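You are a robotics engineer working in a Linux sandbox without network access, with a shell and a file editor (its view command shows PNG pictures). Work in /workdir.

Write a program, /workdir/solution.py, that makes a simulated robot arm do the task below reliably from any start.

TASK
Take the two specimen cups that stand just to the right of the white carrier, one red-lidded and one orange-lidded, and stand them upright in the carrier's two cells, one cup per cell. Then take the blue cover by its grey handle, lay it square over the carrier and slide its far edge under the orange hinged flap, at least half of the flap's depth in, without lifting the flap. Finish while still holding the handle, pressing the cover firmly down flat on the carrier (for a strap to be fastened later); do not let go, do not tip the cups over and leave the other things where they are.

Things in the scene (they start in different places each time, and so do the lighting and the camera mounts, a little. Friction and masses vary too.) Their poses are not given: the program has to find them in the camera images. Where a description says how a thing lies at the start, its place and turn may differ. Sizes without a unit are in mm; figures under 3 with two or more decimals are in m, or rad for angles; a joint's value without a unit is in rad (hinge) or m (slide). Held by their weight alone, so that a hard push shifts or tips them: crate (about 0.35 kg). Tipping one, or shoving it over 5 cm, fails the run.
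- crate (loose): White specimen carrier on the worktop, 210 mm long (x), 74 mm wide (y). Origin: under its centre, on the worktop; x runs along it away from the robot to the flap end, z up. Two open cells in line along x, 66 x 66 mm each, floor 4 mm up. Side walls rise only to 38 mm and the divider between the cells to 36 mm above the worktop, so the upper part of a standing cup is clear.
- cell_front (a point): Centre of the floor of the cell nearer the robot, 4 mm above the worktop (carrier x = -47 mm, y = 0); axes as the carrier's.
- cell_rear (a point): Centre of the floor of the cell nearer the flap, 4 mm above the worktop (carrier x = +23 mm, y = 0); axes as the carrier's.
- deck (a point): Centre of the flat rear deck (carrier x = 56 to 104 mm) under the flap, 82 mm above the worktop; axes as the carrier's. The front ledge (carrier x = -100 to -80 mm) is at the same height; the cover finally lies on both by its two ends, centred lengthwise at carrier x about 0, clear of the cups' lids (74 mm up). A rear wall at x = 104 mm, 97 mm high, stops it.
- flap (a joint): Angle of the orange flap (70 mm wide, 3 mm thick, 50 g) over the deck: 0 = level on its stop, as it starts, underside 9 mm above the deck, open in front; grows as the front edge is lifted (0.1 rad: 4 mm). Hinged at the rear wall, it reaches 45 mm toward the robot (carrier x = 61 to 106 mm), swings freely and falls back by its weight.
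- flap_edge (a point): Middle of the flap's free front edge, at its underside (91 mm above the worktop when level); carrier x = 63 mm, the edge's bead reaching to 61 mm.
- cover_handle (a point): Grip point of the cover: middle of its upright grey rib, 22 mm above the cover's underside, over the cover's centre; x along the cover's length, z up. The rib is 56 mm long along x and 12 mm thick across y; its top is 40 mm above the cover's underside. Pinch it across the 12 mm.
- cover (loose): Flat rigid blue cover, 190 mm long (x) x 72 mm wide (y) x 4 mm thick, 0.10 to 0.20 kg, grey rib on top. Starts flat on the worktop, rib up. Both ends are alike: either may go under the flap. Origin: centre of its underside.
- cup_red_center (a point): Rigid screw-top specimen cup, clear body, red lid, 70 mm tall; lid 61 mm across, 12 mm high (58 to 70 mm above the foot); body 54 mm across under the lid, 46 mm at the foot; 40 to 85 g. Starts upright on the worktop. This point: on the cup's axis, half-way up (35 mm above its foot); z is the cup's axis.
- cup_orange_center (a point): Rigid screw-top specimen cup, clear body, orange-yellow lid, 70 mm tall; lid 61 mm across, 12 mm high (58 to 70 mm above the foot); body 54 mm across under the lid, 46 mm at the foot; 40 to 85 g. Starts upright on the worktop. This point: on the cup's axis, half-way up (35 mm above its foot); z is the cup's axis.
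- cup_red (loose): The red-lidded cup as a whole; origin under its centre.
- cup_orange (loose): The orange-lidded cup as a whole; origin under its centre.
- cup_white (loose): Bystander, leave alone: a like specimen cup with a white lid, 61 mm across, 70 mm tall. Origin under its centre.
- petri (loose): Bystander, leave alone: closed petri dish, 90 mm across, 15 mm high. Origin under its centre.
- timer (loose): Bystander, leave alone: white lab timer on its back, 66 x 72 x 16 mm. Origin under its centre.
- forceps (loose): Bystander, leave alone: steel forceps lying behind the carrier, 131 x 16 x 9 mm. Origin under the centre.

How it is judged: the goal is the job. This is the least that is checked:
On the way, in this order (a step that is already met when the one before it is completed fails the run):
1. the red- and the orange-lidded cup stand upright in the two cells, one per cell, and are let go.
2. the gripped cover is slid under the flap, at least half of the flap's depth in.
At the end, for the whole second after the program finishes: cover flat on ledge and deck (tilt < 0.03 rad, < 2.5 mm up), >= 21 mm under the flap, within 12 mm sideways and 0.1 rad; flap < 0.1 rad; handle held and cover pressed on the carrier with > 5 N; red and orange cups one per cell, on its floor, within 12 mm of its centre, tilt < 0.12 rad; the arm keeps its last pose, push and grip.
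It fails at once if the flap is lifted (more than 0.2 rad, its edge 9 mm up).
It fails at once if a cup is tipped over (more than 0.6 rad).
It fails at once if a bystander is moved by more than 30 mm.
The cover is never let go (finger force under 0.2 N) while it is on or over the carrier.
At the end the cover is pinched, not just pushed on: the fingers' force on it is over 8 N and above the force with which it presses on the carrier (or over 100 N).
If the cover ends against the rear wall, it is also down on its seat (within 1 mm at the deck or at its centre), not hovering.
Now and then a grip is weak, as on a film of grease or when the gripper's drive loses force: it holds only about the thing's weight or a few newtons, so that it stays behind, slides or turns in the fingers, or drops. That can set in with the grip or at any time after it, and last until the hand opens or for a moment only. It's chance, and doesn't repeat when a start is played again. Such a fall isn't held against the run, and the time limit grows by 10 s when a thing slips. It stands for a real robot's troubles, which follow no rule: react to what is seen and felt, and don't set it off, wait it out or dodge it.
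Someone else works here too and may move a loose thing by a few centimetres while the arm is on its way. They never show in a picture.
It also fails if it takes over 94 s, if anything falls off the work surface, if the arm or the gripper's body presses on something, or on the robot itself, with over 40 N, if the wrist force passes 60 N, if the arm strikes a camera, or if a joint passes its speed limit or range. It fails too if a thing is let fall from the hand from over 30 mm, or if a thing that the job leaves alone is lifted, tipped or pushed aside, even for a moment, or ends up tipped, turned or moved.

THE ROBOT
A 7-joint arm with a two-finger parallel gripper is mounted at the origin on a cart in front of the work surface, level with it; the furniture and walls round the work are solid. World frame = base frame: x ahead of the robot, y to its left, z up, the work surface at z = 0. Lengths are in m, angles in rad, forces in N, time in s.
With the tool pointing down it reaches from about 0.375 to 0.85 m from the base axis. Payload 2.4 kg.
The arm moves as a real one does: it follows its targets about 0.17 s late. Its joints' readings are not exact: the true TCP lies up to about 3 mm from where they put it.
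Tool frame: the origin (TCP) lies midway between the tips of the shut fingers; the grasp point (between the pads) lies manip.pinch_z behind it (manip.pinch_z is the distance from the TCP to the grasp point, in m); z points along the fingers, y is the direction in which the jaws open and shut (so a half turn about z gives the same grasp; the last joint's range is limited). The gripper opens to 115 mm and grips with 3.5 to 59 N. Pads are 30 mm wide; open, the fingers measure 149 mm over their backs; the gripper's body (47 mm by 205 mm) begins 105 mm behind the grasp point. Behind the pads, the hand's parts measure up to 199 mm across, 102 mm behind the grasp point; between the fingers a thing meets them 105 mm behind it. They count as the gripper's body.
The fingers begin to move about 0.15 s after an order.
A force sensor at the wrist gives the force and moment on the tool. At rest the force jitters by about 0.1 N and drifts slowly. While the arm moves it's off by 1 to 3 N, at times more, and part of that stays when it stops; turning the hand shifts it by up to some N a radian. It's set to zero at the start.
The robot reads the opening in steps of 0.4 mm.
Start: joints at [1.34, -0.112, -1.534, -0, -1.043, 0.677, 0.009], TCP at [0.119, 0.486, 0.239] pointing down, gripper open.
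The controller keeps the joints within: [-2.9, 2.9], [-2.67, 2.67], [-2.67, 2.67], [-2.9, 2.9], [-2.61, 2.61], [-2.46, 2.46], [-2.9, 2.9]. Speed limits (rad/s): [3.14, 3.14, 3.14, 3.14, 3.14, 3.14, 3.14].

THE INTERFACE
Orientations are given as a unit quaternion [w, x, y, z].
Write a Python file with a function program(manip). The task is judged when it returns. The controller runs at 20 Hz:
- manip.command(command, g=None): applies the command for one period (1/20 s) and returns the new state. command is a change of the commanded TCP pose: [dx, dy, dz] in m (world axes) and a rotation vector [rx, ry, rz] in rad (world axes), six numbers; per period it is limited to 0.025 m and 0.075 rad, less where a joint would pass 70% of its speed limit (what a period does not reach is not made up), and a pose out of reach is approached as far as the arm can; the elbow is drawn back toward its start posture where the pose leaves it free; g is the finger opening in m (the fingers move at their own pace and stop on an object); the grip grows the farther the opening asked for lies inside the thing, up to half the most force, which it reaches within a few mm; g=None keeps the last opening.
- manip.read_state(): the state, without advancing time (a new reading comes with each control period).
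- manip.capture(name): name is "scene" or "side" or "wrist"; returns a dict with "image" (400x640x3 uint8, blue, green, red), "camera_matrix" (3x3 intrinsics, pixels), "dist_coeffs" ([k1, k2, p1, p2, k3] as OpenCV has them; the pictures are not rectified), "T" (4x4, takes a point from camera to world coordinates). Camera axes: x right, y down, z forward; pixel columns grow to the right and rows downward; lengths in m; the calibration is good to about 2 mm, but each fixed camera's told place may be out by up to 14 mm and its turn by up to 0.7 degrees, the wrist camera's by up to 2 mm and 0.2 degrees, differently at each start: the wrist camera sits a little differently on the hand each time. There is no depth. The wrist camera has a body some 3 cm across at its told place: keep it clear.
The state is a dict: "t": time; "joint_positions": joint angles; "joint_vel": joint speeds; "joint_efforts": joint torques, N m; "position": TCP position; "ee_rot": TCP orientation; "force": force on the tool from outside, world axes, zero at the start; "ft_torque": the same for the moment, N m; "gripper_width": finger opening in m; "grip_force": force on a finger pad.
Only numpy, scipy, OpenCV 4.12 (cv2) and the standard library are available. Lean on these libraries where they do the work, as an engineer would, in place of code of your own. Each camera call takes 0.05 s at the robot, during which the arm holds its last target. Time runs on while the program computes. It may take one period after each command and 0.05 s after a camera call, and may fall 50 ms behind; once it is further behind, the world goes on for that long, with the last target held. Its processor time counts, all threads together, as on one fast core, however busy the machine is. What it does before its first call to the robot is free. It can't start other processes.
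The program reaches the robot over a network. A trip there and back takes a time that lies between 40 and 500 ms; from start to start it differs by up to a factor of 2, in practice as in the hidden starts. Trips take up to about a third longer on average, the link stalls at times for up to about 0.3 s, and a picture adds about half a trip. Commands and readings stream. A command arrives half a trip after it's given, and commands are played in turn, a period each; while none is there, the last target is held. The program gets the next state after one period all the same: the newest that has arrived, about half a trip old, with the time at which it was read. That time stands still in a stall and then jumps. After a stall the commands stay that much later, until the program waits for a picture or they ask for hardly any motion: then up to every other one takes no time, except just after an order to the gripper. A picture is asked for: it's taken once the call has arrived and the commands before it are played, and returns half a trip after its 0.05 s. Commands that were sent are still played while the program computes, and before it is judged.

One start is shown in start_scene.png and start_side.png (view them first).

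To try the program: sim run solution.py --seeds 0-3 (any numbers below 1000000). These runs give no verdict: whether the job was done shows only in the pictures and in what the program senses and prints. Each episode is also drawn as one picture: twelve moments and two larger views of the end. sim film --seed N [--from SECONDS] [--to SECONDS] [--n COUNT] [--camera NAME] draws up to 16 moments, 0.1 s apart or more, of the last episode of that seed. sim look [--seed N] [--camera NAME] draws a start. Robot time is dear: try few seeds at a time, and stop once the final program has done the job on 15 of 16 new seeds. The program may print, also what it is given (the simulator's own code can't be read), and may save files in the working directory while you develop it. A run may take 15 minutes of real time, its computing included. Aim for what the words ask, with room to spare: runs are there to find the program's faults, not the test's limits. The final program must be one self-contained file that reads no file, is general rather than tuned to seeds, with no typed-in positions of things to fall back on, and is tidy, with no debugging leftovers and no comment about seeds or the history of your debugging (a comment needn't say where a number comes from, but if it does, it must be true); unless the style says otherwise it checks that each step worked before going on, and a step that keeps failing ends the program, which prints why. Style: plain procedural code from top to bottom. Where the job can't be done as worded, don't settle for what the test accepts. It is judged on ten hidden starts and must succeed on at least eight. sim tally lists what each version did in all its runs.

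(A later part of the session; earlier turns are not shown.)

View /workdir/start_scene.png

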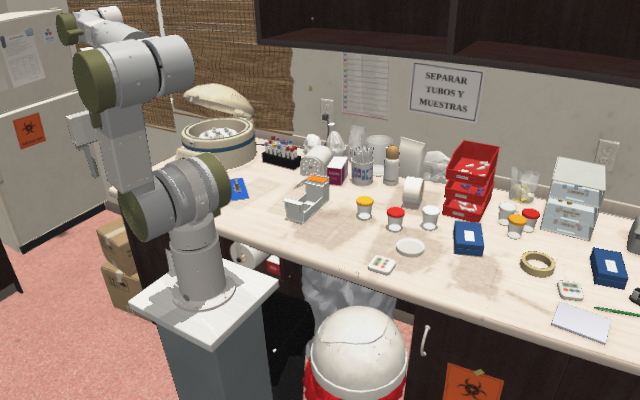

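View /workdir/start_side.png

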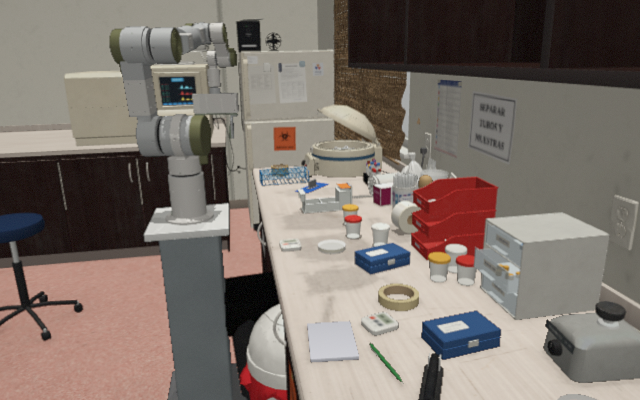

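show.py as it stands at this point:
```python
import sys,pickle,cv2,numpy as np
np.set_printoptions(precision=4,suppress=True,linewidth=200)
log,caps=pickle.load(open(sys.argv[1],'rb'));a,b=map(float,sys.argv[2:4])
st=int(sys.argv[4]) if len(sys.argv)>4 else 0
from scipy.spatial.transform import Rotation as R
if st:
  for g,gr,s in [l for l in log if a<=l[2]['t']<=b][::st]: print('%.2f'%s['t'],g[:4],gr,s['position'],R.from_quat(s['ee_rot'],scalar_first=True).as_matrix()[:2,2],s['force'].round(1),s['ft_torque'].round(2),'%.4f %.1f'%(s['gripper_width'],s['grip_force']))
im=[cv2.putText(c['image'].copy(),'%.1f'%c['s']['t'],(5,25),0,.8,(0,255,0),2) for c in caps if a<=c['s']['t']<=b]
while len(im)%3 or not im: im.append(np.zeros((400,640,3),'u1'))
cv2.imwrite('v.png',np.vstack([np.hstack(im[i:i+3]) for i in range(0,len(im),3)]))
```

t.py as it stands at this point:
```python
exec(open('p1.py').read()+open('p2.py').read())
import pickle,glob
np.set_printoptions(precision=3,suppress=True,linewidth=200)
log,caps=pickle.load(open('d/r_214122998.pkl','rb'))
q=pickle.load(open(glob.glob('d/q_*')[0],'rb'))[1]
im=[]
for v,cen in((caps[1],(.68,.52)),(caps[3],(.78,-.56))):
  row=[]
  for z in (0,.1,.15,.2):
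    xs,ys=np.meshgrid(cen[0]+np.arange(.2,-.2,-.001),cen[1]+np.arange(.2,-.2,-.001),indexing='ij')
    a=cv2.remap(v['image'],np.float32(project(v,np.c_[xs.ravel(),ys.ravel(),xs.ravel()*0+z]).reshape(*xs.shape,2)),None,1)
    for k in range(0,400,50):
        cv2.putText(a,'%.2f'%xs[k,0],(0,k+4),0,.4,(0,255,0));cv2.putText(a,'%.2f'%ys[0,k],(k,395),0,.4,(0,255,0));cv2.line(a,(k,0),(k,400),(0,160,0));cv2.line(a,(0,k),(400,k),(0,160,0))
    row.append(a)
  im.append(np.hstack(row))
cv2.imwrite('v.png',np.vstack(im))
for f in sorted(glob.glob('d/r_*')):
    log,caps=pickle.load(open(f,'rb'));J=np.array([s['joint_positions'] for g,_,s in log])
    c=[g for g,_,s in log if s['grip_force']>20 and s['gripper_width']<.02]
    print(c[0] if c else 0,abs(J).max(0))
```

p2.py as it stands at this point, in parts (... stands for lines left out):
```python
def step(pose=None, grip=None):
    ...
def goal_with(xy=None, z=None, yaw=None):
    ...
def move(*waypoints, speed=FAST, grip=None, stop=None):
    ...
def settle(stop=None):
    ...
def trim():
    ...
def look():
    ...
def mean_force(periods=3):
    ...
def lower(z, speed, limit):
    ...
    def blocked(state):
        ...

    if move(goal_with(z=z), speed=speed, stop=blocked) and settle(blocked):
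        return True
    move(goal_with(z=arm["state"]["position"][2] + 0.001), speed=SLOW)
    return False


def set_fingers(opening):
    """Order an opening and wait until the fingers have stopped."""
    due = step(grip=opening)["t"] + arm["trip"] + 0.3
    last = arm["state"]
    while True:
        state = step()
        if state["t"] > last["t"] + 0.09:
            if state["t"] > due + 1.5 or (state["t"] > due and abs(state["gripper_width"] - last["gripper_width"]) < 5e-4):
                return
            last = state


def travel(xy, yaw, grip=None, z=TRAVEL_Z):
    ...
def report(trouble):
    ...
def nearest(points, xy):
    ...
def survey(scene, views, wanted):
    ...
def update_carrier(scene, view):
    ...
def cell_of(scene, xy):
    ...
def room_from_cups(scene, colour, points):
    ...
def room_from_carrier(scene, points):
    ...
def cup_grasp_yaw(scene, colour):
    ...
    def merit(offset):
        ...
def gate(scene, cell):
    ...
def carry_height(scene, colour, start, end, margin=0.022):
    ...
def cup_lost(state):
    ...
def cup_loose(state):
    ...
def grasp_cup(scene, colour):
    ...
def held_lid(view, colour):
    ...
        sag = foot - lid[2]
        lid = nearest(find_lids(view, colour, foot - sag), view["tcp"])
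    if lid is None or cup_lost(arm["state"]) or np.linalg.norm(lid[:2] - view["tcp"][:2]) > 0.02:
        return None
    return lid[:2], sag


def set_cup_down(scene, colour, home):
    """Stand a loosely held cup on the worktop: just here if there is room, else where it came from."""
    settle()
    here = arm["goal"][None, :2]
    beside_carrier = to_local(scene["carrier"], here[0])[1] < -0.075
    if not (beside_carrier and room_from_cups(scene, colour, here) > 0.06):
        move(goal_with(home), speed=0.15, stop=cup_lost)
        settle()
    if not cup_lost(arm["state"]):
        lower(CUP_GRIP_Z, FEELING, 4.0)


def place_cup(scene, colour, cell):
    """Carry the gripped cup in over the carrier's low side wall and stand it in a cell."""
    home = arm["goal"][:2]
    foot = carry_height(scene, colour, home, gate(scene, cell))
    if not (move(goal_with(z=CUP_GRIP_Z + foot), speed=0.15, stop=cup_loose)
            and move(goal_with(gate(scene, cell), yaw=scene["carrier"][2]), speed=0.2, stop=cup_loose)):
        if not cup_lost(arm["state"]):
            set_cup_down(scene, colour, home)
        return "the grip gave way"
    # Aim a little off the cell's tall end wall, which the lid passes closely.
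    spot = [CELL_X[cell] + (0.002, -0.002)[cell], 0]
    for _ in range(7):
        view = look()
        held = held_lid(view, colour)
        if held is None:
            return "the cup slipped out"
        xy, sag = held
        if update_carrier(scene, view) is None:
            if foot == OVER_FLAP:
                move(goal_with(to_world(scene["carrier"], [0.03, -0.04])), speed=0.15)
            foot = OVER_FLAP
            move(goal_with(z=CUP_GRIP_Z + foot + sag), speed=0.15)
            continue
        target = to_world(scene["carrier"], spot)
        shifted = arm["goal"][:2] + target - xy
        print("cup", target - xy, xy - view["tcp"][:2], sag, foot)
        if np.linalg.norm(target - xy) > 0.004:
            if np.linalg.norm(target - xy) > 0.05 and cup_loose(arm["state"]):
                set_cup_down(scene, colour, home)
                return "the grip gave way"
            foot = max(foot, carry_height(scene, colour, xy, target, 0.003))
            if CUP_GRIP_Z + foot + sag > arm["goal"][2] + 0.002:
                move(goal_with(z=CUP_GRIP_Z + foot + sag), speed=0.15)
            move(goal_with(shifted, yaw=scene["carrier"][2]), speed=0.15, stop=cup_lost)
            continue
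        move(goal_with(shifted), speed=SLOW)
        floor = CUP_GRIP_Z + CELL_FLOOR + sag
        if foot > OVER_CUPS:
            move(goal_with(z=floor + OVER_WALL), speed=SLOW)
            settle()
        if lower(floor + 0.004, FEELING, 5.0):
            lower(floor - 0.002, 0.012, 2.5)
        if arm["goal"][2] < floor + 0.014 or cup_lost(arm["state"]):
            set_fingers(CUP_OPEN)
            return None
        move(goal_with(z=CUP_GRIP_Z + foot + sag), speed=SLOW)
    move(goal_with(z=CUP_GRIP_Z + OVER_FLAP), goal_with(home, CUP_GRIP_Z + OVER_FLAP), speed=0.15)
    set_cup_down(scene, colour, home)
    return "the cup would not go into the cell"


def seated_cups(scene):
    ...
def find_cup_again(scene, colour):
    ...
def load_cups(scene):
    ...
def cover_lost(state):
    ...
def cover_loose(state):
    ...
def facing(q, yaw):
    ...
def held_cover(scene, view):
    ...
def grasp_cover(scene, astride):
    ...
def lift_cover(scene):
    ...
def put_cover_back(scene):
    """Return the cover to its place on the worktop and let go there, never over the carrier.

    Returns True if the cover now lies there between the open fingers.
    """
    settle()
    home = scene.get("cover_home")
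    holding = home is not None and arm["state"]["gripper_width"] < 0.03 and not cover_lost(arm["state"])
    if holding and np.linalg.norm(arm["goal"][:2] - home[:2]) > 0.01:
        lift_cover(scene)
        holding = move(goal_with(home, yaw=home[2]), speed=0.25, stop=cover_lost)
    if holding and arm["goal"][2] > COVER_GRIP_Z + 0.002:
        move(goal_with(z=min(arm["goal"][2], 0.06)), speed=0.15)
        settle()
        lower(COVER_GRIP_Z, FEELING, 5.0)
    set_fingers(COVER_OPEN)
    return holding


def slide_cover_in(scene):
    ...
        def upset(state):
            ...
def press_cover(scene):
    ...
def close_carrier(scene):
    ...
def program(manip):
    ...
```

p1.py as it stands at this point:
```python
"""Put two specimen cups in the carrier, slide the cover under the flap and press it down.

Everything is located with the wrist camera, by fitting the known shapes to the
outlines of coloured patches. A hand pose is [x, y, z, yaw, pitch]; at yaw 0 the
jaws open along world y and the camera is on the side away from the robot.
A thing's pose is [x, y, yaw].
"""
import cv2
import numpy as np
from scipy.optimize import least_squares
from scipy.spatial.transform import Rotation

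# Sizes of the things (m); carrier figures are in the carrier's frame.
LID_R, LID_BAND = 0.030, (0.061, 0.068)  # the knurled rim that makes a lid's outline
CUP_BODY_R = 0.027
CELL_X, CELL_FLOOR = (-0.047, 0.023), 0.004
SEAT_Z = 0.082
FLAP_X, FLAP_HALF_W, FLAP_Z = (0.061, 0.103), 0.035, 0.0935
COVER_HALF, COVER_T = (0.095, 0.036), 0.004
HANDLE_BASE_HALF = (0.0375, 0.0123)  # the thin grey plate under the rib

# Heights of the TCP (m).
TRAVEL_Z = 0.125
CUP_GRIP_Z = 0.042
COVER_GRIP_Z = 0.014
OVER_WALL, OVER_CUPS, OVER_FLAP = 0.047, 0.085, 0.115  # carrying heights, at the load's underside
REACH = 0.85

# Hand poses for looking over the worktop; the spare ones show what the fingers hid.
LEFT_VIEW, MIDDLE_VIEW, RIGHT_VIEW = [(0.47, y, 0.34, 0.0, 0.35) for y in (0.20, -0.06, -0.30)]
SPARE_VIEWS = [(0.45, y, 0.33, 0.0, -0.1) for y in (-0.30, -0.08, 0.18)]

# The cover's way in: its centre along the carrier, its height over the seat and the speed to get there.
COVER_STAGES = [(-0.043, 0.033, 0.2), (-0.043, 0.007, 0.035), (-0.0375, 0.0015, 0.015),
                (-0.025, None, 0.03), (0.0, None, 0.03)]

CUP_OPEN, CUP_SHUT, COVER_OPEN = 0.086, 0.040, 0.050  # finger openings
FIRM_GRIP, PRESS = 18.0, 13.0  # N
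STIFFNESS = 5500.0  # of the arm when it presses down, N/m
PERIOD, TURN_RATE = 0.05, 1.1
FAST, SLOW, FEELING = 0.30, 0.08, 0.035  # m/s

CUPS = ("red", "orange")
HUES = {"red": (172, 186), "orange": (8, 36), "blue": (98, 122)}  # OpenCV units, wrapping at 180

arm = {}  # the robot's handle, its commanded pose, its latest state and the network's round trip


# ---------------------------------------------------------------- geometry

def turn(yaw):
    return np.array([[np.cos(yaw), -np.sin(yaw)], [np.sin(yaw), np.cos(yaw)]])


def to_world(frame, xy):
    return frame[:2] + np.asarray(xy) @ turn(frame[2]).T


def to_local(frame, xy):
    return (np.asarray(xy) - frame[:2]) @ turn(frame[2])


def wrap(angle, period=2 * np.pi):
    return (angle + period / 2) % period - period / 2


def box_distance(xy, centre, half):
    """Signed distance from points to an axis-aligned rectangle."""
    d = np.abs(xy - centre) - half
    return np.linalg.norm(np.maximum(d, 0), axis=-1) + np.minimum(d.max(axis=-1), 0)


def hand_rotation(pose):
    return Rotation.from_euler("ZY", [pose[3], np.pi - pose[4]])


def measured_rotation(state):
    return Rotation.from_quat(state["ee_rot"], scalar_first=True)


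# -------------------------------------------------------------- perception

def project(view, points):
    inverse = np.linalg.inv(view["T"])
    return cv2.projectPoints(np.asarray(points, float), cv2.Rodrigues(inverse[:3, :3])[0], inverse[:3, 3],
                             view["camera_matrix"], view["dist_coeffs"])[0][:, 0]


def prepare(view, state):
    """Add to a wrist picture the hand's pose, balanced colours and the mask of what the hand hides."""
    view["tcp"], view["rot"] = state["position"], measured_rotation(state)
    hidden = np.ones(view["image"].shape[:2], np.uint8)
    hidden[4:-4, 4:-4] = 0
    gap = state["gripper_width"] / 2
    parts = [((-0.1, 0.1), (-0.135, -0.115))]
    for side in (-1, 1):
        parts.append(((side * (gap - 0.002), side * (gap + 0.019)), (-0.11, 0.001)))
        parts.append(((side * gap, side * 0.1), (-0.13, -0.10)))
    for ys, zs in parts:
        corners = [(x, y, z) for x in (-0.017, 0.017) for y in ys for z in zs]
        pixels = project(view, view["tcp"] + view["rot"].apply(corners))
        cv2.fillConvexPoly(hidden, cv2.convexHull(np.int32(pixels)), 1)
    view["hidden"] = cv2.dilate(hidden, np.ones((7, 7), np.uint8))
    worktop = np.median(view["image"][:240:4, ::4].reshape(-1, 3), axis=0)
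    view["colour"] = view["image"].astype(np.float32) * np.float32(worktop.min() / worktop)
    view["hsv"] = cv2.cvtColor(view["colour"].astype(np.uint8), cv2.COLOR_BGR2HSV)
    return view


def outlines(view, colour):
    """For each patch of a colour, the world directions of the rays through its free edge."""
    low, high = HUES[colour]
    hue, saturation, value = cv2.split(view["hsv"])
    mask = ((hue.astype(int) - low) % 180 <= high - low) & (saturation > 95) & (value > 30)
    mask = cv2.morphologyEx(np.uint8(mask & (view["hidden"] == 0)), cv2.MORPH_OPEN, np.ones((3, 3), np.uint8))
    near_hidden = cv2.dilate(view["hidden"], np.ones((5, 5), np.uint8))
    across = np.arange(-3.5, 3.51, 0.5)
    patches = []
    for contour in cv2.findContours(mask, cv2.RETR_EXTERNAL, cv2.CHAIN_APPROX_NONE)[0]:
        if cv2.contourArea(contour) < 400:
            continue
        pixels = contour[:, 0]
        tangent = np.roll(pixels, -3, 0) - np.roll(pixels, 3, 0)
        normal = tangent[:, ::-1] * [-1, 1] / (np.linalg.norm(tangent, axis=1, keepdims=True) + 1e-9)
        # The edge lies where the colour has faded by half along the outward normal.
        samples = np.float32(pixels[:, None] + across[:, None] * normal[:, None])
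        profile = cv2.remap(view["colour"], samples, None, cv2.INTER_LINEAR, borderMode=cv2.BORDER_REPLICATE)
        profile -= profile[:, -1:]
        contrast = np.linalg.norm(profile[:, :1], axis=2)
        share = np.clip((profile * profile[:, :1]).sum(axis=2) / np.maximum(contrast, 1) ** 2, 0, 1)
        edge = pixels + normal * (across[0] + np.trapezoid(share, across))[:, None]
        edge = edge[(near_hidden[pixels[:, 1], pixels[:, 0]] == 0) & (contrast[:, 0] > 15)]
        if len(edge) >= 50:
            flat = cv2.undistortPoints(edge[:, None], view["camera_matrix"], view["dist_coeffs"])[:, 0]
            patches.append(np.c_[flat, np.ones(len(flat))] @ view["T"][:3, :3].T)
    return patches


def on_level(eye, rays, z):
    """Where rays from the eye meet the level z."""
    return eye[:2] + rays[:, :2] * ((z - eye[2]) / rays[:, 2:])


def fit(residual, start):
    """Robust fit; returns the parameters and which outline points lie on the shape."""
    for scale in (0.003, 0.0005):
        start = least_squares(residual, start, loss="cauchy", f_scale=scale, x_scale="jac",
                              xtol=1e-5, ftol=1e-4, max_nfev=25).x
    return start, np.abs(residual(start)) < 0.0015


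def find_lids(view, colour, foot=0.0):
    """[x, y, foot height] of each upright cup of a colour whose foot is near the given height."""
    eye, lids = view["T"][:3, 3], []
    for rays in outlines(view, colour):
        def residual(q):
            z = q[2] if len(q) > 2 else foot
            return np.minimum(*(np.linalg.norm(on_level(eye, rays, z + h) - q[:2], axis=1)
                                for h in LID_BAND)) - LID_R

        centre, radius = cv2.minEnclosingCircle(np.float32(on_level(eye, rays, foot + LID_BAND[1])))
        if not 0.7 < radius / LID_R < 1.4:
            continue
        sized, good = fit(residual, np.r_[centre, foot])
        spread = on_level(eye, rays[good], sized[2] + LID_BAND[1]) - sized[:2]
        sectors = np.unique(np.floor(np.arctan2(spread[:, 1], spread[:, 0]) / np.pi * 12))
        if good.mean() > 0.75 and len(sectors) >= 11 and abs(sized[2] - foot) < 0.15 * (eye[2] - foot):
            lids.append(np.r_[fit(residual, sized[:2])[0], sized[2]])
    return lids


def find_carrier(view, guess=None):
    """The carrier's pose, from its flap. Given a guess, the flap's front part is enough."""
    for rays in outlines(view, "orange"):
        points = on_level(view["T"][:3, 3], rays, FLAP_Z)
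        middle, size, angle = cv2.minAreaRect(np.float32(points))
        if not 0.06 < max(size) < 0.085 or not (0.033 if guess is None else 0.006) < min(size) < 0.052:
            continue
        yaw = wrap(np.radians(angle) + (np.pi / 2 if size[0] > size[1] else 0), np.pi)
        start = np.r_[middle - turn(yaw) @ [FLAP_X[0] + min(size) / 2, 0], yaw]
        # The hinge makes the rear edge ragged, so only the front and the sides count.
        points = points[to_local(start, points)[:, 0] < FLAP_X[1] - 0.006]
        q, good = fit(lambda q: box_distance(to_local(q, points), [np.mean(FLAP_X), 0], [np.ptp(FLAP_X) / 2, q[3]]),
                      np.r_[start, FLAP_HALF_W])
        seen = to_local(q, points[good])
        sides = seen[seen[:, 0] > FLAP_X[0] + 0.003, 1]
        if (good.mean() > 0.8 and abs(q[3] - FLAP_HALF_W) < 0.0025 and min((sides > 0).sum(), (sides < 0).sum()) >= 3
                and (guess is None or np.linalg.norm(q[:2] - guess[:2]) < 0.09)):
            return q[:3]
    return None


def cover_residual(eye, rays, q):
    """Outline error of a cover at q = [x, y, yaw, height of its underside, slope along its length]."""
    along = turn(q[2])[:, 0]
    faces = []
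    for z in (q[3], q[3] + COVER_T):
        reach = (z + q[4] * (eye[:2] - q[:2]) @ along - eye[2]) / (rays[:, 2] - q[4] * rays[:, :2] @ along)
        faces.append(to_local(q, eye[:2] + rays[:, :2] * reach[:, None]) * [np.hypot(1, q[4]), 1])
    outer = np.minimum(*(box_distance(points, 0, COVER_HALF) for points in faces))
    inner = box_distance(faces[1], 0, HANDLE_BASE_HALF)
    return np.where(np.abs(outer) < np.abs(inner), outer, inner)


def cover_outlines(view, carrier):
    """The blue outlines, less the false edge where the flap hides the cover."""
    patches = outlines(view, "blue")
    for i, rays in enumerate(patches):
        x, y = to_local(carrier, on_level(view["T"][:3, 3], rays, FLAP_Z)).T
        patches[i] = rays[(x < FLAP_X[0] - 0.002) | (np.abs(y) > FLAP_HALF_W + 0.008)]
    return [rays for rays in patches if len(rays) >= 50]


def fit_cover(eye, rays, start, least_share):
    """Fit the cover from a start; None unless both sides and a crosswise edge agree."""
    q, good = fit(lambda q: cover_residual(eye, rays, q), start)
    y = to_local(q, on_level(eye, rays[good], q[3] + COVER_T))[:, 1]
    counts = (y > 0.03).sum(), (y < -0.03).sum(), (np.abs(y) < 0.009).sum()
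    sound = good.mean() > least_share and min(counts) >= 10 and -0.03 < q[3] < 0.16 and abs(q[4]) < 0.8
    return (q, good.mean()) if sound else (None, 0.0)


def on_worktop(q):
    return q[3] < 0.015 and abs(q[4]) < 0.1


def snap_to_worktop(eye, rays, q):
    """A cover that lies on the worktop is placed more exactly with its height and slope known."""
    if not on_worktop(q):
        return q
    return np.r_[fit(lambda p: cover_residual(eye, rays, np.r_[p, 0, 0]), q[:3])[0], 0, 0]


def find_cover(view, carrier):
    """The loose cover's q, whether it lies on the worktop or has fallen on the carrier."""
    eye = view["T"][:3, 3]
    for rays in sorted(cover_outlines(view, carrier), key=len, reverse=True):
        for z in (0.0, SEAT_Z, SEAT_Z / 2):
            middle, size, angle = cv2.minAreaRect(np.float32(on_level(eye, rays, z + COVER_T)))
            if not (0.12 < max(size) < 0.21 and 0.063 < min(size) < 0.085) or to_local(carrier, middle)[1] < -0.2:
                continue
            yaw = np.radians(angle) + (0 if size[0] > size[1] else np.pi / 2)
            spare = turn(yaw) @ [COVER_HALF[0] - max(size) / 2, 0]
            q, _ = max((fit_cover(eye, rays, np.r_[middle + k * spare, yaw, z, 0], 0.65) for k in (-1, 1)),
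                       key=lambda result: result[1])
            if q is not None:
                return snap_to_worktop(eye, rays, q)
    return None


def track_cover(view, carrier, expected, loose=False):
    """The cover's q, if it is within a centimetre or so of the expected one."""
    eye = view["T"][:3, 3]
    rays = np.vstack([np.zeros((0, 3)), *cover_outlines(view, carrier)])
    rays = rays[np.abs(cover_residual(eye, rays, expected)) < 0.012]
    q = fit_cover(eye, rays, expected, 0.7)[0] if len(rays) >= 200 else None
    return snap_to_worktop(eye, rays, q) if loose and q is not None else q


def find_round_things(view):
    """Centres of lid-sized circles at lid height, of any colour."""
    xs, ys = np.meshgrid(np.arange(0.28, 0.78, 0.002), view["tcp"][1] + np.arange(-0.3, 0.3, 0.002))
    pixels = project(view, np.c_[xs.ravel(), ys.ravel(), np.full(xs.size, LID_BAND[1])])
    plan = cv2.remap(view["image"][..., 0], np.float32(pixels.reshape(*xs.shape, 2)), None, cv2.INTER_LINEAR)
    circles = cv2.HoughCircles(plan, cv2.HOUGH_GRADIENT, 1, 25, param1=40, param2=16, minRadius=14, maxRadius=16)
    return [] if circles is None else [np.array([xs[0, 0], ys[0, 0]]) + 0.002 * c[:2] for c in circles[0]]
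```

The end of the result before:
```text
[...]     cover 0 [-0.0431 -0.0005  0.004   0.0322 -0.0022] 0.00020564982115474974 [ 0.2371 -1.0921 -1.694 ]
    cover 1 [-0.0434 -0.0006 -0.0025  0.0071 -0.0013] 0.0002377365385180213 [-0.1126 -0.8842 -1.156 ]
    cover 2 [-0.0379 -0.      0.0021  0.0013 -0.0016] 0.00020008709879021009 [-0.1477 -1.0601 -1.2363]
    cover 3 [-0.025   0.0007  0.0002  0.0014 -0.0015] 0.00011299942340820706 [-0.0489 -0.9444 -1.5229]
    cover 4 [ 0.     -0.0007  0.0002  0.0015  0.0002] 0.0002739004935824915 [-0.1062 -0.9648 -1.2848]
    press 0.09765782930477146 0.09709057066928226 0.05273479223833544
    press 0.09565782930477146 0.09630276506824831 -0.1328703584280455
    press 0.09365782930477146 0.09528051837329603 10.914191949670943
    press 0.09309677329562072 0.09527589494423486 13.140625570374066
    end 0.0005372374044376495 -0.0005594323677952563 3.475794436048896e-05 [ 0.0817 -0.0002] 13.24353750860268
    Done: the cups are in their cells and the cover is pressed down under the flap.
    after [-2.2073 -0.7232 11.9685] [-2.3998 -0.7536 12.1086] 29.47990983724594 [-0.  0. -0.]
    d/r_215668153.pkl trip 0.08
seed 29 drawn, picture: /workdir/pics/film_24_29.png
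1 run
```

```bash
cd /workdir; python3 show.py d/r_215361537.pkl 11.6 14.6 3; echo; python3 show.py d/r_215668153.pkl 43.2 49 4; echo;python3 show.py d/r_215575530.pkl 40 47 5
```

```text
11.60 [ 0.6806 -0.2029  0.042   0.0936] None [ 0.6804 -0.2027  0.0409] [-0.0008  0.0004] [ 0.  -0.3 -0.5] [-0.05  0.02 -0.01] 0.0602 29.5
11.74 [ 0.6806 -0.2029  0.042   0.0936] 0.06322499999999999 [ 0.6804 -0.2027  0.0409] [-0.0007  0.0004] [-0.1 -0.  -0.5] [-0.02  0.06 -0.  ] 0.0602 29.5
11.86 [ 0.6806 -0.2029  0.0484  0.0936] 0.06322499999999999 [ 0.6805 -0.2027  0.0409] [-0.0006  0.0004] [-0.3 -0.1 -0.4] [-0.01  0.07 -0.  ] 0.0602 29.5
11.86 [ 0.6806 -0.2029  0.0645  0.0936] 0.06322499999999999 [ 0.6805 -0.2027  0.0409] [-0.0006  0.0004] [-0.3 -0.1 -0.4] [-0.01  0.07 -0.  ] 0.0602 29.5
12.20 [ 0.6806 -0.2029  0.0769  0.0936] 0.06322499999999999 [ 0.6777 -0.202   0.0422] [-0.0072  0.0024] [-0.2  0.4 -1.9] [-0.07  0.01 -0.  ] 0.0631 0.1
12.35 [ 0.6806 -0.2029  0.0769  0.0936] 0.06322499999999999 [ 0.6787 -0.2022  0.0563] [-0.0053  0.0018] [ 0.   0.4 -1. ] [-0.01  0.02  0.01] 0.0631 0.0
12.48 [ 0.6806 -0.2029  0.0769  0.0936] None [ 0.6826 -0.2034  0.0738] [ 0.0046 -0.0013] [ 0.9 -0.2  0.8] [-0.05  0.    0.  ] 0.0631 0.0
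12.65 [ 0.6806 -0.2029  0.0769  0.0936] None [ 0.68   -0.2026  0.0754] [-0.0013  0.0007] [-0.9 -0.5 -0.8] [-0.02  0.04 -0.  ] 0.0631 0.0
12.78 [ 0.6806 -0.2029  0.0755  0.0936] None [ 0.6806 -0.2027  0.0764] [-0.0001  0.0002] [ 0.1 -0.   0.2] [-0.05 -0.03  0.  ] 0.0555 0.0
12.94 [ 0.6806 -0.2029  0.0707  0.0936] None [ 0.6799 -0.2026  0.0757] [-0.0016  0.0007] [-0.7 -0.1 -0.8] [-0.04  0.04 -0.  ] 0.0412 0.0
13.10 [ 0.6806 -0.2029  0.0655  0.0936] None [ 0.6798 -0.2025  0.0756] [-0.0019  0.0008] [-0.2 -0.1 -0.7] [-0.03  0.04 -0.  ] 0.0401 0.0
13.24 [ 0.6806 -0.2029  0.0602  0.0936] None [ 0.682  -0.2031  0.0737] [ 0.0037 -0.0009] [1.3 0.1 0.7] [-0.05 -0.05  0.  ] 0.0401 0.0
13.40 [ 0.6806 -0.2029  0.055   0.0936] None [ 0.682  -0.203   0.0693] [ 0.0027 -0.0004] [-3.1  0.6 20.8] [0.52 0.91 0.04] 0.0401 10.4
13.54 [ 0.6806 -0.2029  0.061   0.0936] None [ 0.6821 -0.203   0.0691] [ 0.0027 -0.0004] [-7.2  2.2 36.1] [1.01 1.84 0.05] 0.0401 18.2
13.69 [ 0.6806 -0.2029  0.0696  0.0936] None [ 0.6821 -0.203   0.0691] [ 0.0027 -0.0003] [-8.1  2.3 39.1] [1.11 2.06 0.06] 0.0401 19.7
13.83 [ 0.6806 -0.2029  0.0704  0.0936] None [ 0.6821 -0.203   0.0692] [ 0.0026 -0.0003] [-6.7  2.  33. ] [0.96 1.73 0.06] 0.0401 16.7
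14.00 [ 0.6806 -0.2029  0.0704  0.0936] None [ 0.682  -0.2031  0.0693] [ 0.0024 -0.0004] [-3.4  0.7 19.2] [0.31 0.79 0.05] 0.0405 9.7
14.14 [ 0.6806 -0.2029  0.0704  0.0936] None [ 0.6824 -0.204   0.0686] [ 0.0039 -0.001 ] [ 0.1 -1.2  6.1] [ 0.14  0.06 -0.01] 0.0544 2.6
14.29 [ 0.6806 -0.2029  0.0704  0.0936] None [ 0.6807 -0.2025  0.0665] [-0.0004  0.0014] [ 0.1  0.  -0.9] [-0.03 -0.   -0.  ] 0.0730 0.4
14.45 [ 0.6806 -0.2029  0.0704  0.0936] None [ 0.68   -0.201   0.0661] [-0.0026  0.0026] [-0.3  0.6 -0.3] [ 0.05 -0.01 -0.  ] 0.0854 0.0
14.59 [ 0.6806 -0.2029  0.0704  0.0936] None [ 0.6791 -0.2016  0.0664] [-0.0042  0.0027] [-0.3  0.2 -0.2] [-0.02  0.03 -0.  ] 0.0861 0.0

43.20 [0.5462 0.2414 0.044  0.7386] None [0.5409 0.2386 0.0168] [-0.0117 -0.0053] [-1.7 -0.6 -4. ] [-0.08  0.16  0.01] 0.0120 29.5
43.40 [0.5462 0.2414 0.074  0.7386] 0.015045 [0.5463 0.2409 0.0475] [-0.0004 -0.0004] [ 0.6 -0.4 -1.2] [-0.02 -0.02  0.01] 0.0120 29.5
43.60 [0.5462 0.2414 0.104  0.7386] 0.015045 [0.5463 0.241  0.0781] [-0.     -0.0002] [-0.5 -0.4 -1.3] [-0.02  0.03  0.  ] 0.0135 0.0
43.80 [0.5462 0.2414 0.1247 0.7386] 0.015045 [0.5465 0.241  0.1062] [ 0.0003 -0.0001] [ 0.4 -0.3 -0.6] [-0.04  0.03  0.  ] 0.0150 0.0
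43.99 [0.5462 0.2414 0.129  0.7386] 0.015045 [0.5467 0.2411 0.124 ] [0.0009 0.0002] [ 0.6 -0.8  0.2] [-0.03  0.02  0.01] 0.0150 0.0
44.20 [0.5462 0.2414 0.129  0.7386] None [0.5456 0.2407 0.1275] [-0.0018 -0.001 ] [-0.4 -0.7 -0.4] [-0.02  0.04 -0.  ] 0.0150 0.0
44.39 [0.5462 0.2414 0.1279 0.7386] None [0.5457 0.2407 0.128 ] [-0.0018 -0.001 ] [ 0.1 -0.4 -0.2] [-0.03  0.01 -0.  ] 0.0047 0.0
44.60 [0.5462 0.2414 0.1129 0.7386] None [0.5457 0.2407 0.128 ] [-0.0017 -0.001 ] [-0.1 -0.6 -0.3] [-0.04  0.04  0.01] 0.0004 0.0
44.79 [0.5462 0.2414 0.084  0.7386] None [0.5482 0.2418 0.1148] [0.0056 0.0022] [-0.2 -0.5  0.8] [-0.02  0.   -0.  ] 0.0004 0.0
45.00 [0.5462 0.2414 0.0639 0.7386] None [0.5451 0.2404 0.0812] [-0.0031 -0.0015] [ 0.8 -0.7 -2. ] [-0.04  0.02  0.01] 0.0004 0.0
45.20 [0.5462 0.2414 0.06   0.7386] None [0.5452 0.2405 0.0633] [-0.0029 -0.0015] [ 0.2 -0.7 -1. ] [-0.04  0.02  0.01] 0.0004 0.0
45.40 [0.5462 0.2414 0.06   0.7386] None [0.5464 0.241  0.0605] [-0.     -0.0002] [ 0.4 -0.6 -0.5] [-0.02  0.01  0.02] 0.0004 0.0
45.59 [0.5462 0.2414 0.0596 0.7386] None [0.5463 0.241  0.0601] [-0.0001 -0.0003] [ 0.  -0.5 -0.2] [-0.03  0.03 -0.  ] 0.0004 0.0
45.80 [0.5462 0.2414 0.0539 0.7386] None [0.5465 0.241  0.0587] [ 0.0003 -0.0001] [ 0.2 -0.4  0.1] [-0.03  0.02  0.  ] 0.0004 0.0
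45.99 [0.5462 0.2414 0.0469 0.7386] None [0.5459 0.2408 0.0527] [-0.001  -0.0007] [ 0.3 -0.8 -0. ] [-0.02  0.02  0.01] 0.0004 0.0
46.20 [0.5462 0.2414 0.0399 0.7386] None [0.546  0.2408 0.0455] [-0.001  -0.0007] [ 0.1 -0.3  0. ] [-0.03  0.01  0.01] 0.0004 0.0
46.40 [0.5462 0.2414 0.0329 0.7386] None [0.546  0.2408 0.0396] [-0.0013 -0.0008] [-2.3 -0.8  6.6] [-0.17  0.5  -0.02] 0.0004 3.0
46.60 [0.5462 0.2414 0.0365 0.7386] None [0.5465 0.2409 0.0393] [-0.0015 -0.0013] [-7.4 -2.7 32.3] [-0.85  1.63 -0.03] 0.0004 16.1
46.79 [0.5462 0.2414 0.0406 0.7386] None [0.5465 0.2409 0.0393] [-0.0015 -0.0013] [-7.2 -2.9 31.7] [-0.88  1.6  -0.03] 0.0004 15.8
47.00 [0.5462 0.2414 0.0406 0.7386] None [0.5471 0.2424 0.0394] [0.0009 0.0014] [-5.   1.9 22.6] [ 0.18  1.04 -0.  ] 0.0062 11.4
47.18 [0.5462 0.2414 0.0406 0.7386] None [0.5476 0.2431 0.0394] [0.0022 0.003 ] [-3.7  3.2 20.7] [0.41 0.55 0.02] 0.0281 10.3
47.39 [0.5462 0.2414 0.0406 0.7386] None [0.5477 0.2431 0.0393] [0.0024 0.0029] [-3.4  3.  20.3] [0.25 0.41 0.01] 0.0489 10.0
47.59 [0.5462 0.2414 0.0406 0.7386] None [0.5477 0.243  0.0393] [0.0025 0.0029] [-3.2  2.9 20.4] [0.26 0.41 0.03] 0.0500 10.0
47.80 [0.5462 0.2414 0.0406 0.7386] None [0.5477 0.243  0.0393] [0.0025 0.0029] [-3.2  2.9 20.2] [0.25 0.38 0.03] 0.0500 10.0
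48.14 [0.5462 0.2414 0.0406 0.7386] 0.05 [0.5477 0.243  0.0393] [0.0025 0.0029] [-3.3  3.  20.4] [0.24 0.38 0.03] 0.0500 10.0
48.34 [0.5462 0.2414 0.062  0.7386] 0.05 [0.5478 0.2427 0.0395] [0.0033 0.0028] [-0.4  1.5  8.1] [ 0.21 -0.05  0.04] 0.0500 4.2
48.53 [0.5462 0.2414 0.1119 0.7386] 0.05 [0.5413 0.2395 0.0574] [-0.0122 -0.0042] [-1.7 -1.1 -1.4] [-0.01  0.08  0.01] 0.0500 0.0
48.75 [0.5462 0.2414 0.1387 0.7386] 0.05 [0.5488 0.2424 0.1156] [0.0054 0.0031] [0.1 0.1 1.2] [-0.05 -0.    0.01] 0.0500 0.0
48.93 [0.5462 0.2414 0.14   0.7386] 0.05 [0.5472 0.2417 0.1363] [0.0023 0.0018] [-0.7 -0.1  0.4] [-0.04  0.02 -0.  ] 0.0500 0.0

40.05 [ 0.5571  0.2696  0.0331 -0.0635] None [0.5564 0.2697 0.0397] [-0.0016 -0.0001] [ 0.1 -0.2 -0.2] [-0.03  0.01  0.  ] 0.0500 0.0
40.30 [ 0.5571  0.2696  0.0244 -0.0635] None [0.5565 0.2698 0.031 ] [-0.0014  0.    ] [-0.9 -0.3 -0.1] [-0.04  0.01  0.01] 0.0500 0.0
40.55 [ 0.5571  0.2696  0.0159 -0.0635] None [0.5565 0.2698 0.0223] [-0.0013  0.    ] [-0.2 -0.2 -0.7] [-0.04  0.02  0.02] 0.0500 0.0
40.79 [ 0.5571  0.2696  0.014  -0.0635] None [0.5562 0.2696 0.0147] [-0.002  -0.0003] [-0.2 -0.3 -0.4] [-0.03  0.01  0.01] 0.0500 0.0
41.06 [ 0.5571  0.2696  0.014  -0.0635] None [0.5567 0.2697 0.0136] [-0.0008 -0.0002] [-0.6 -0.3 -0.2] [-0.03  0.01  0.02] 0.0500 0.0
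41.30 [ 0.5571  0.2696  0.014  -0.0635] None [0.5568 0.2697 0.0136] [-0.0005 -0.0001] [-0.3 -0.4 -0.3] [-0.03  0.02  0.  ] 0.0500 0.0
41.55 [ 0.5571  0.2696  0.014  -0.0635] None [0.5567 0.2696 0.0132] [-0.0009 -0.0003] [-0.3 -0.5 -0.1] [-0.02  0.01  0.01] 0.0245 0.0
41.79 [ 0.5571  0.2696  0.014  -0.0635] None [0.5567 0.2696 0.0132] [-0.0009 -0.0003] [-0.4 -0.6  0.2] [-0.07  0.02  0.01] 0.0120 29.5
42.06 [ 0.5571  0.2696  0.014  -0.0635] None [0.5568 0.2696 0.0132] [-0.0008 -0.0003] [-0.5 -0.9  0.6] [-0.13  0.1   0.02] 0.0120 29.5
42.50 [ 0.5571  0.2696  0.014  -0.0635] None [0.5568 0.2696 0.0132] [-0.0006 -0.0002] [-0.6 -0.9  0.6] [-0.12  0.13 -0.  ] 0.0120 29.5
42.74 [ 0.5571  0.2696  0.0301 -0.0635] None [0.5565 0.2695 0.0132] [-0.0011 -0.0004] [0.2 0.2 0.5] [ 0.02 -0.14  0.  ] 0.0120 29.5
43.00 [ 0.5571  0.2696  0.0665 -0.0635] None [0.5545 0.2686 0.0339] [-0.0058 -0.0026] [-0.2  0.1 -1.7] [-0.01 -0.03  0.  ] 0.0120 29.5
43.25 [ 0.5571  0.2696  0.104  -0.0635] None [0.5564 0.2695 0.0728] [-0.0015 -0.0005] [-0.3 -0.9 -2.1] [-0.03  0.04  0.02] 0.0120 29.5
43.50 [ 0.5571  0.2696  0.1272 -0.0635] None [0.5573 0.2699 0.1092] [0.0005 0.0005] [-0.9  0.  -1.3] [-0.03  0.02  0.02] 0.0120 29.5
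43.75 [ 0.5575  0.2588  0.129  -0.0708] None [0.5569 0.2697 0.1264] [-0.0001  0.0001] [-0.3  0.2 -1.3] [-0.02 -0.01  0.01] 0.0120 29.5
44.00 [ 0.5595  0.2071  0.129  -0.1063] None [0.558  0.2512 0.1308] [-0.0002  0.0005] [-1.1 -0.1 -0.6] [ 0.08  0.02 -0.  ] 0.0120 29.5
44.23 [ 0.5619  0.1446  0.129  -0.1492] None [0.5595 0.199  0.1297] [-0.0023 -0.0005] [-0.7 -1.3 -0.3] [ 0.  0. -0.] 0.0120 29.5
44.49 [ 0.5643  0.0822  0.129  -0.192 ] None [0.5621 0.1348 0.1301] [-0.0016 -0.0002] [ 1.   0.1 -1.8] [-0.02  0.02  0.01] 0.0120 29.5
44.74 [ 0.5664  0.0277  0.129  -0.2294] None [0.5645 0.0725 0.1302] [-0.0013 -0.    ] [-0.3 -0.5 -2.5] [-0.04  0.02 -0.  ] 0.0120 29.5
44.98 [ 0.567   0.0133  0.129  -0.2393] None [0.566  0.0268 0.1301] [-0.001  -0.0015] [-1.1 -2.  -1.5] [-0.24  0.01  0.01] 0.0120 29.5
45.25 [ 0.567   0.0133  0.129  -0.2393] None [0.5663 0.0143 0.1292] [-0.0008 -0.0007] [-0.2 -0.4 -1.6] [-0.02  0.01  0.01] 0.0120 29.5
45.68 [ 0.5629  0.0058  0.129  -0.2392] None [0.5662 0.0131 0.1289] [-0.0009 -0.0006] [-0.2  0.1 -1.5] [0.01 0.   0.01] 0.0120 29.5
45.93 [ 0.5434 -0.0308  0.1287 -0.2387] None [ 0.5592 -0.0009  0.127 ] [-0.0019 -0.0003] [ 0.   0.7 -1.3] [ 0.05 -0.04 -0.  ] 0.0120 29.5
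46.18 [ 0.5256 -0.0643  0.1285 -0.2382] None [ 0.539  -0.0397  0.1285] [-0.0007 -0.0008] [-0.4 -1.3 -1.8] [-0.08  0.    0.02] 0.0120 29.6
46.43 [ 0.5256 -0.0643  0.1285 -0.2382] None [ 0.5263 -0.0631  0.1283] [-0.0004 -0.0007] [-0.5 -0.6 -1.8] [-0.04  0.03  0.01] 0.0120 29.5
46.88 [ 0.5251 -0.0651  0.129  -0.2386] None [ 0.5252 -0.0643  0.1277] [-0.0011 -0.0005] [-0.3 -0.4 -1.6] [-0.02  0.03  0.  ] 0.0120 29.5
```

```bash
cd /workdir; python3 - <<'E'
s=open('p2.py').read()
def rep(a,b):
    global s
    assert s.count(a)==1,a
    s=s.replace(a,b)
a=s.index('def lower');b=s.index('def set_fingers')
s=s[:a]+'''def lower(z, speed, limit, lost=None):
    """Go down from rest. Returns False, and stays where the hand is, on meeting limit newtons or if lost(state)."""
    free = arm["state"]["force"][2]

    def blocked(state):
        return state["force"][2] - free > limit or (lost is not None and lost(state))

    if move(goal_with(z=z), speed=speed, stop=blocked) and settle(blocked):
        return True
    step(goal_with(z=arm["state"]["position"][2] + 0.001))
    for _ in range(4):
        settle()
        if arm["state"]["force"][2] - free < 9.0:
            break
        move(goal_with(z=arm["goal"][2] + 0.003), speed=SLOW)
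    return False


'''+s[b:]
rep('''def set_fingers(opening):
    """Order an opening and wait until the fingers have stopped."""''','''def set_fingers(opening=None):
    """Order an opening, or keep the last order, and wait until the fingers have stopped."""''')
rep('''    settle()
    here = arm["goal"][None, :2]''','''    set_fingers()
    here = arm["goal"][None, :2]''')
rep('''    if not (beside_carrier and room_from_cups(scene, colour, here) > 0.06):''','''    if not cup_lost(arm["state"]) and not (beside_carrier and room_from_cups(scene, colour, here) > 0.04):''')
rep('''    if not cup_lost(arm["state"]):
        lower(CUP_GRIP_Z, FEELING, 4.0)''','''    if not cup_lost(arm["state"]):
        lower(CUP_GRIP_Z, WARY, 4.0, cup_lost)''')
rep('''        if not cup_lost(arm["state"]):
            set_cup_down(scene, colour, home)
        return''','''        set_cup_down(scene, colour, home)
        return''')
rep('''        if lower(floor + 0.004, FEELING, 5.0):
            lower(floor - 0.002, 0.012, 2.5)''','''        if lower(floor + 0.004, FEELING, 5.0, cup_lost):
            lower(floor - 0.002, 0.012, 2.5, cup_lost)''')
rep('''    settle()
    home = scene.get''','''    set_fingers()
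    home = scene.get''')
rep('''        move(goal_with(z=min(arm["goal"][2], 0.06)), speed=0.15)
        settle()
        lower(COVER_GRIP_Z, FEELING, 5.0)
''','''        if move(goal_with(z=min(arm["goal"][2], 0.048)), speed=0.15, stop=cover_lost) and settle(cover_lost):
            lower(COVER_GRIP_Z, WARY, 5.0, cover_lost)
        holding = not cover_lost(arm["state"])
''')
open('p2.py','w').write(s)
s=open('p1.py').read()
rep("FAST, SLOW, FEELING = 0.30, 0.08, 0.035","FAST, SLOW, FEELING, WARY = 0.30, 0.08, 0.035, 0.022")
open('p1.py','w').write(s)
E
cat > t.py <<'E'
exec(open('p1.py').read()+open('p2.py').read())
import pickle,glob,collections
rng=np.random.default_rng(0);N=collections.Counter();B=collections.Counter();E=collections.defaultdict(list);ex_im=[]
def smear(im,P):
    m=np.zeros(im.shape[:2],'f4');cv2.ellipse(m,(P[0],P[1]),(P[2],P[3]),P[4],0,360,1,-1);m=cv2.GaussianBlur(m,(0,0),9)[...,None]*.8
    return (im*(1-m)+m*(cv2.GaussianBlur(im,(0,0),22)*.85+25)).astype('u1')
for f in sorted(glob.glob('d/r_*'))[:14]:
    caps=pickle.load(open(f,'rb'))[1];car=None;base=[]
    for c in caps[1:]:
        v=prepare(dict(c),c['s']);r=find_carrier(v,car);car=r if r is not None else car
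        base.append((c,car,r))
    def run(c,car,r,im):
        v=prepare(dict(c,image=im),c['s']);o={};w=c['s']['gripper_width'];g=c['s']['grip_force']>5
        if g and r is not None:o['flap']=find_carrier(v,car)
        if g and w<.02:
            a=v['rot'].apply([-1,0,0]);o['cover']=track_cover(v,car,np.r_[v['tcp'][:2],np.arctan2(a[1],a[0]),v['tcp'][2]-.013,0])
        elif w>.055 and v['tcp'][2]<.2:
            l=[l for k in CUPS for l in find_lids(v,k,v['tcp'][2]-.047 if g else 0) if np.linalg.norm(l[:2]-v['tcp'][:2])<(.01 if g else .035)]
            o['held' if g else 'lid']=l[0] if l else None
        elif not g and w<.055 and v['tcp'][2]>.1:o['loose']=find_cover(v,car)
        return o
    ref=[run(*b,b[0]['image']) for b in base]
    for k in range(4):
        P=[int(x) for x in(rng.uniform(200,440),rng.uniform(30,320),rng.uniform(40,70),rng.uniform(12,25),rng.uniform(0,180))]
        for b,o0 in zip(base,ref):
            im=smear(b[0]['image'],P)
            for n,x in run(*b,im).items():
                if o0[n] is None: continue
                N[n]+=1
                if x is None:
                    B[n]+=1;ex_im.append(cv2.putText(cv2.resize(im,None,fx=.5,fy=.5),n,(5,20),0,.6,(0,255,0)))
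                else:E[n].append(abs(x-o0[n]))
np.set_printoptions(precision=1,suppress=True)
for n in N:print(n,B[n],N[n],np.percentile(E[n],95,axis=0)*1e3,np.max(E[n],axis=0)*1e3)
im=ex_im[::max(1,len(ex_im)//24)][:24]
while len(im)%6: im.append(im[0]*0)
cv2.imwrite('v.png',np.vstack([np.hstack(im[i:i+6]) for i in range(0,len(im),6)]))
E
python3 t.py
```

View /workdir/v.png

```text
lid 0 300 [0.1 0.1 0.6] [0.3 0.3 1.2]
flap 1 624 [0.1 0.2 1.9] [ 2.5  5.7 73.5]
held 0 240 [0.2 0.2 0.3] [0.4 0.3 0.9]
loose 0 56 [0.1 0.1 1.1 0.  0. ] [0.1 0.1 2.  0.  0. ]
cover 9 440 [0.1 0.1 1.3 0.4 6.9] [ 3.4  0.8  6.2  1.3 31.1]
```

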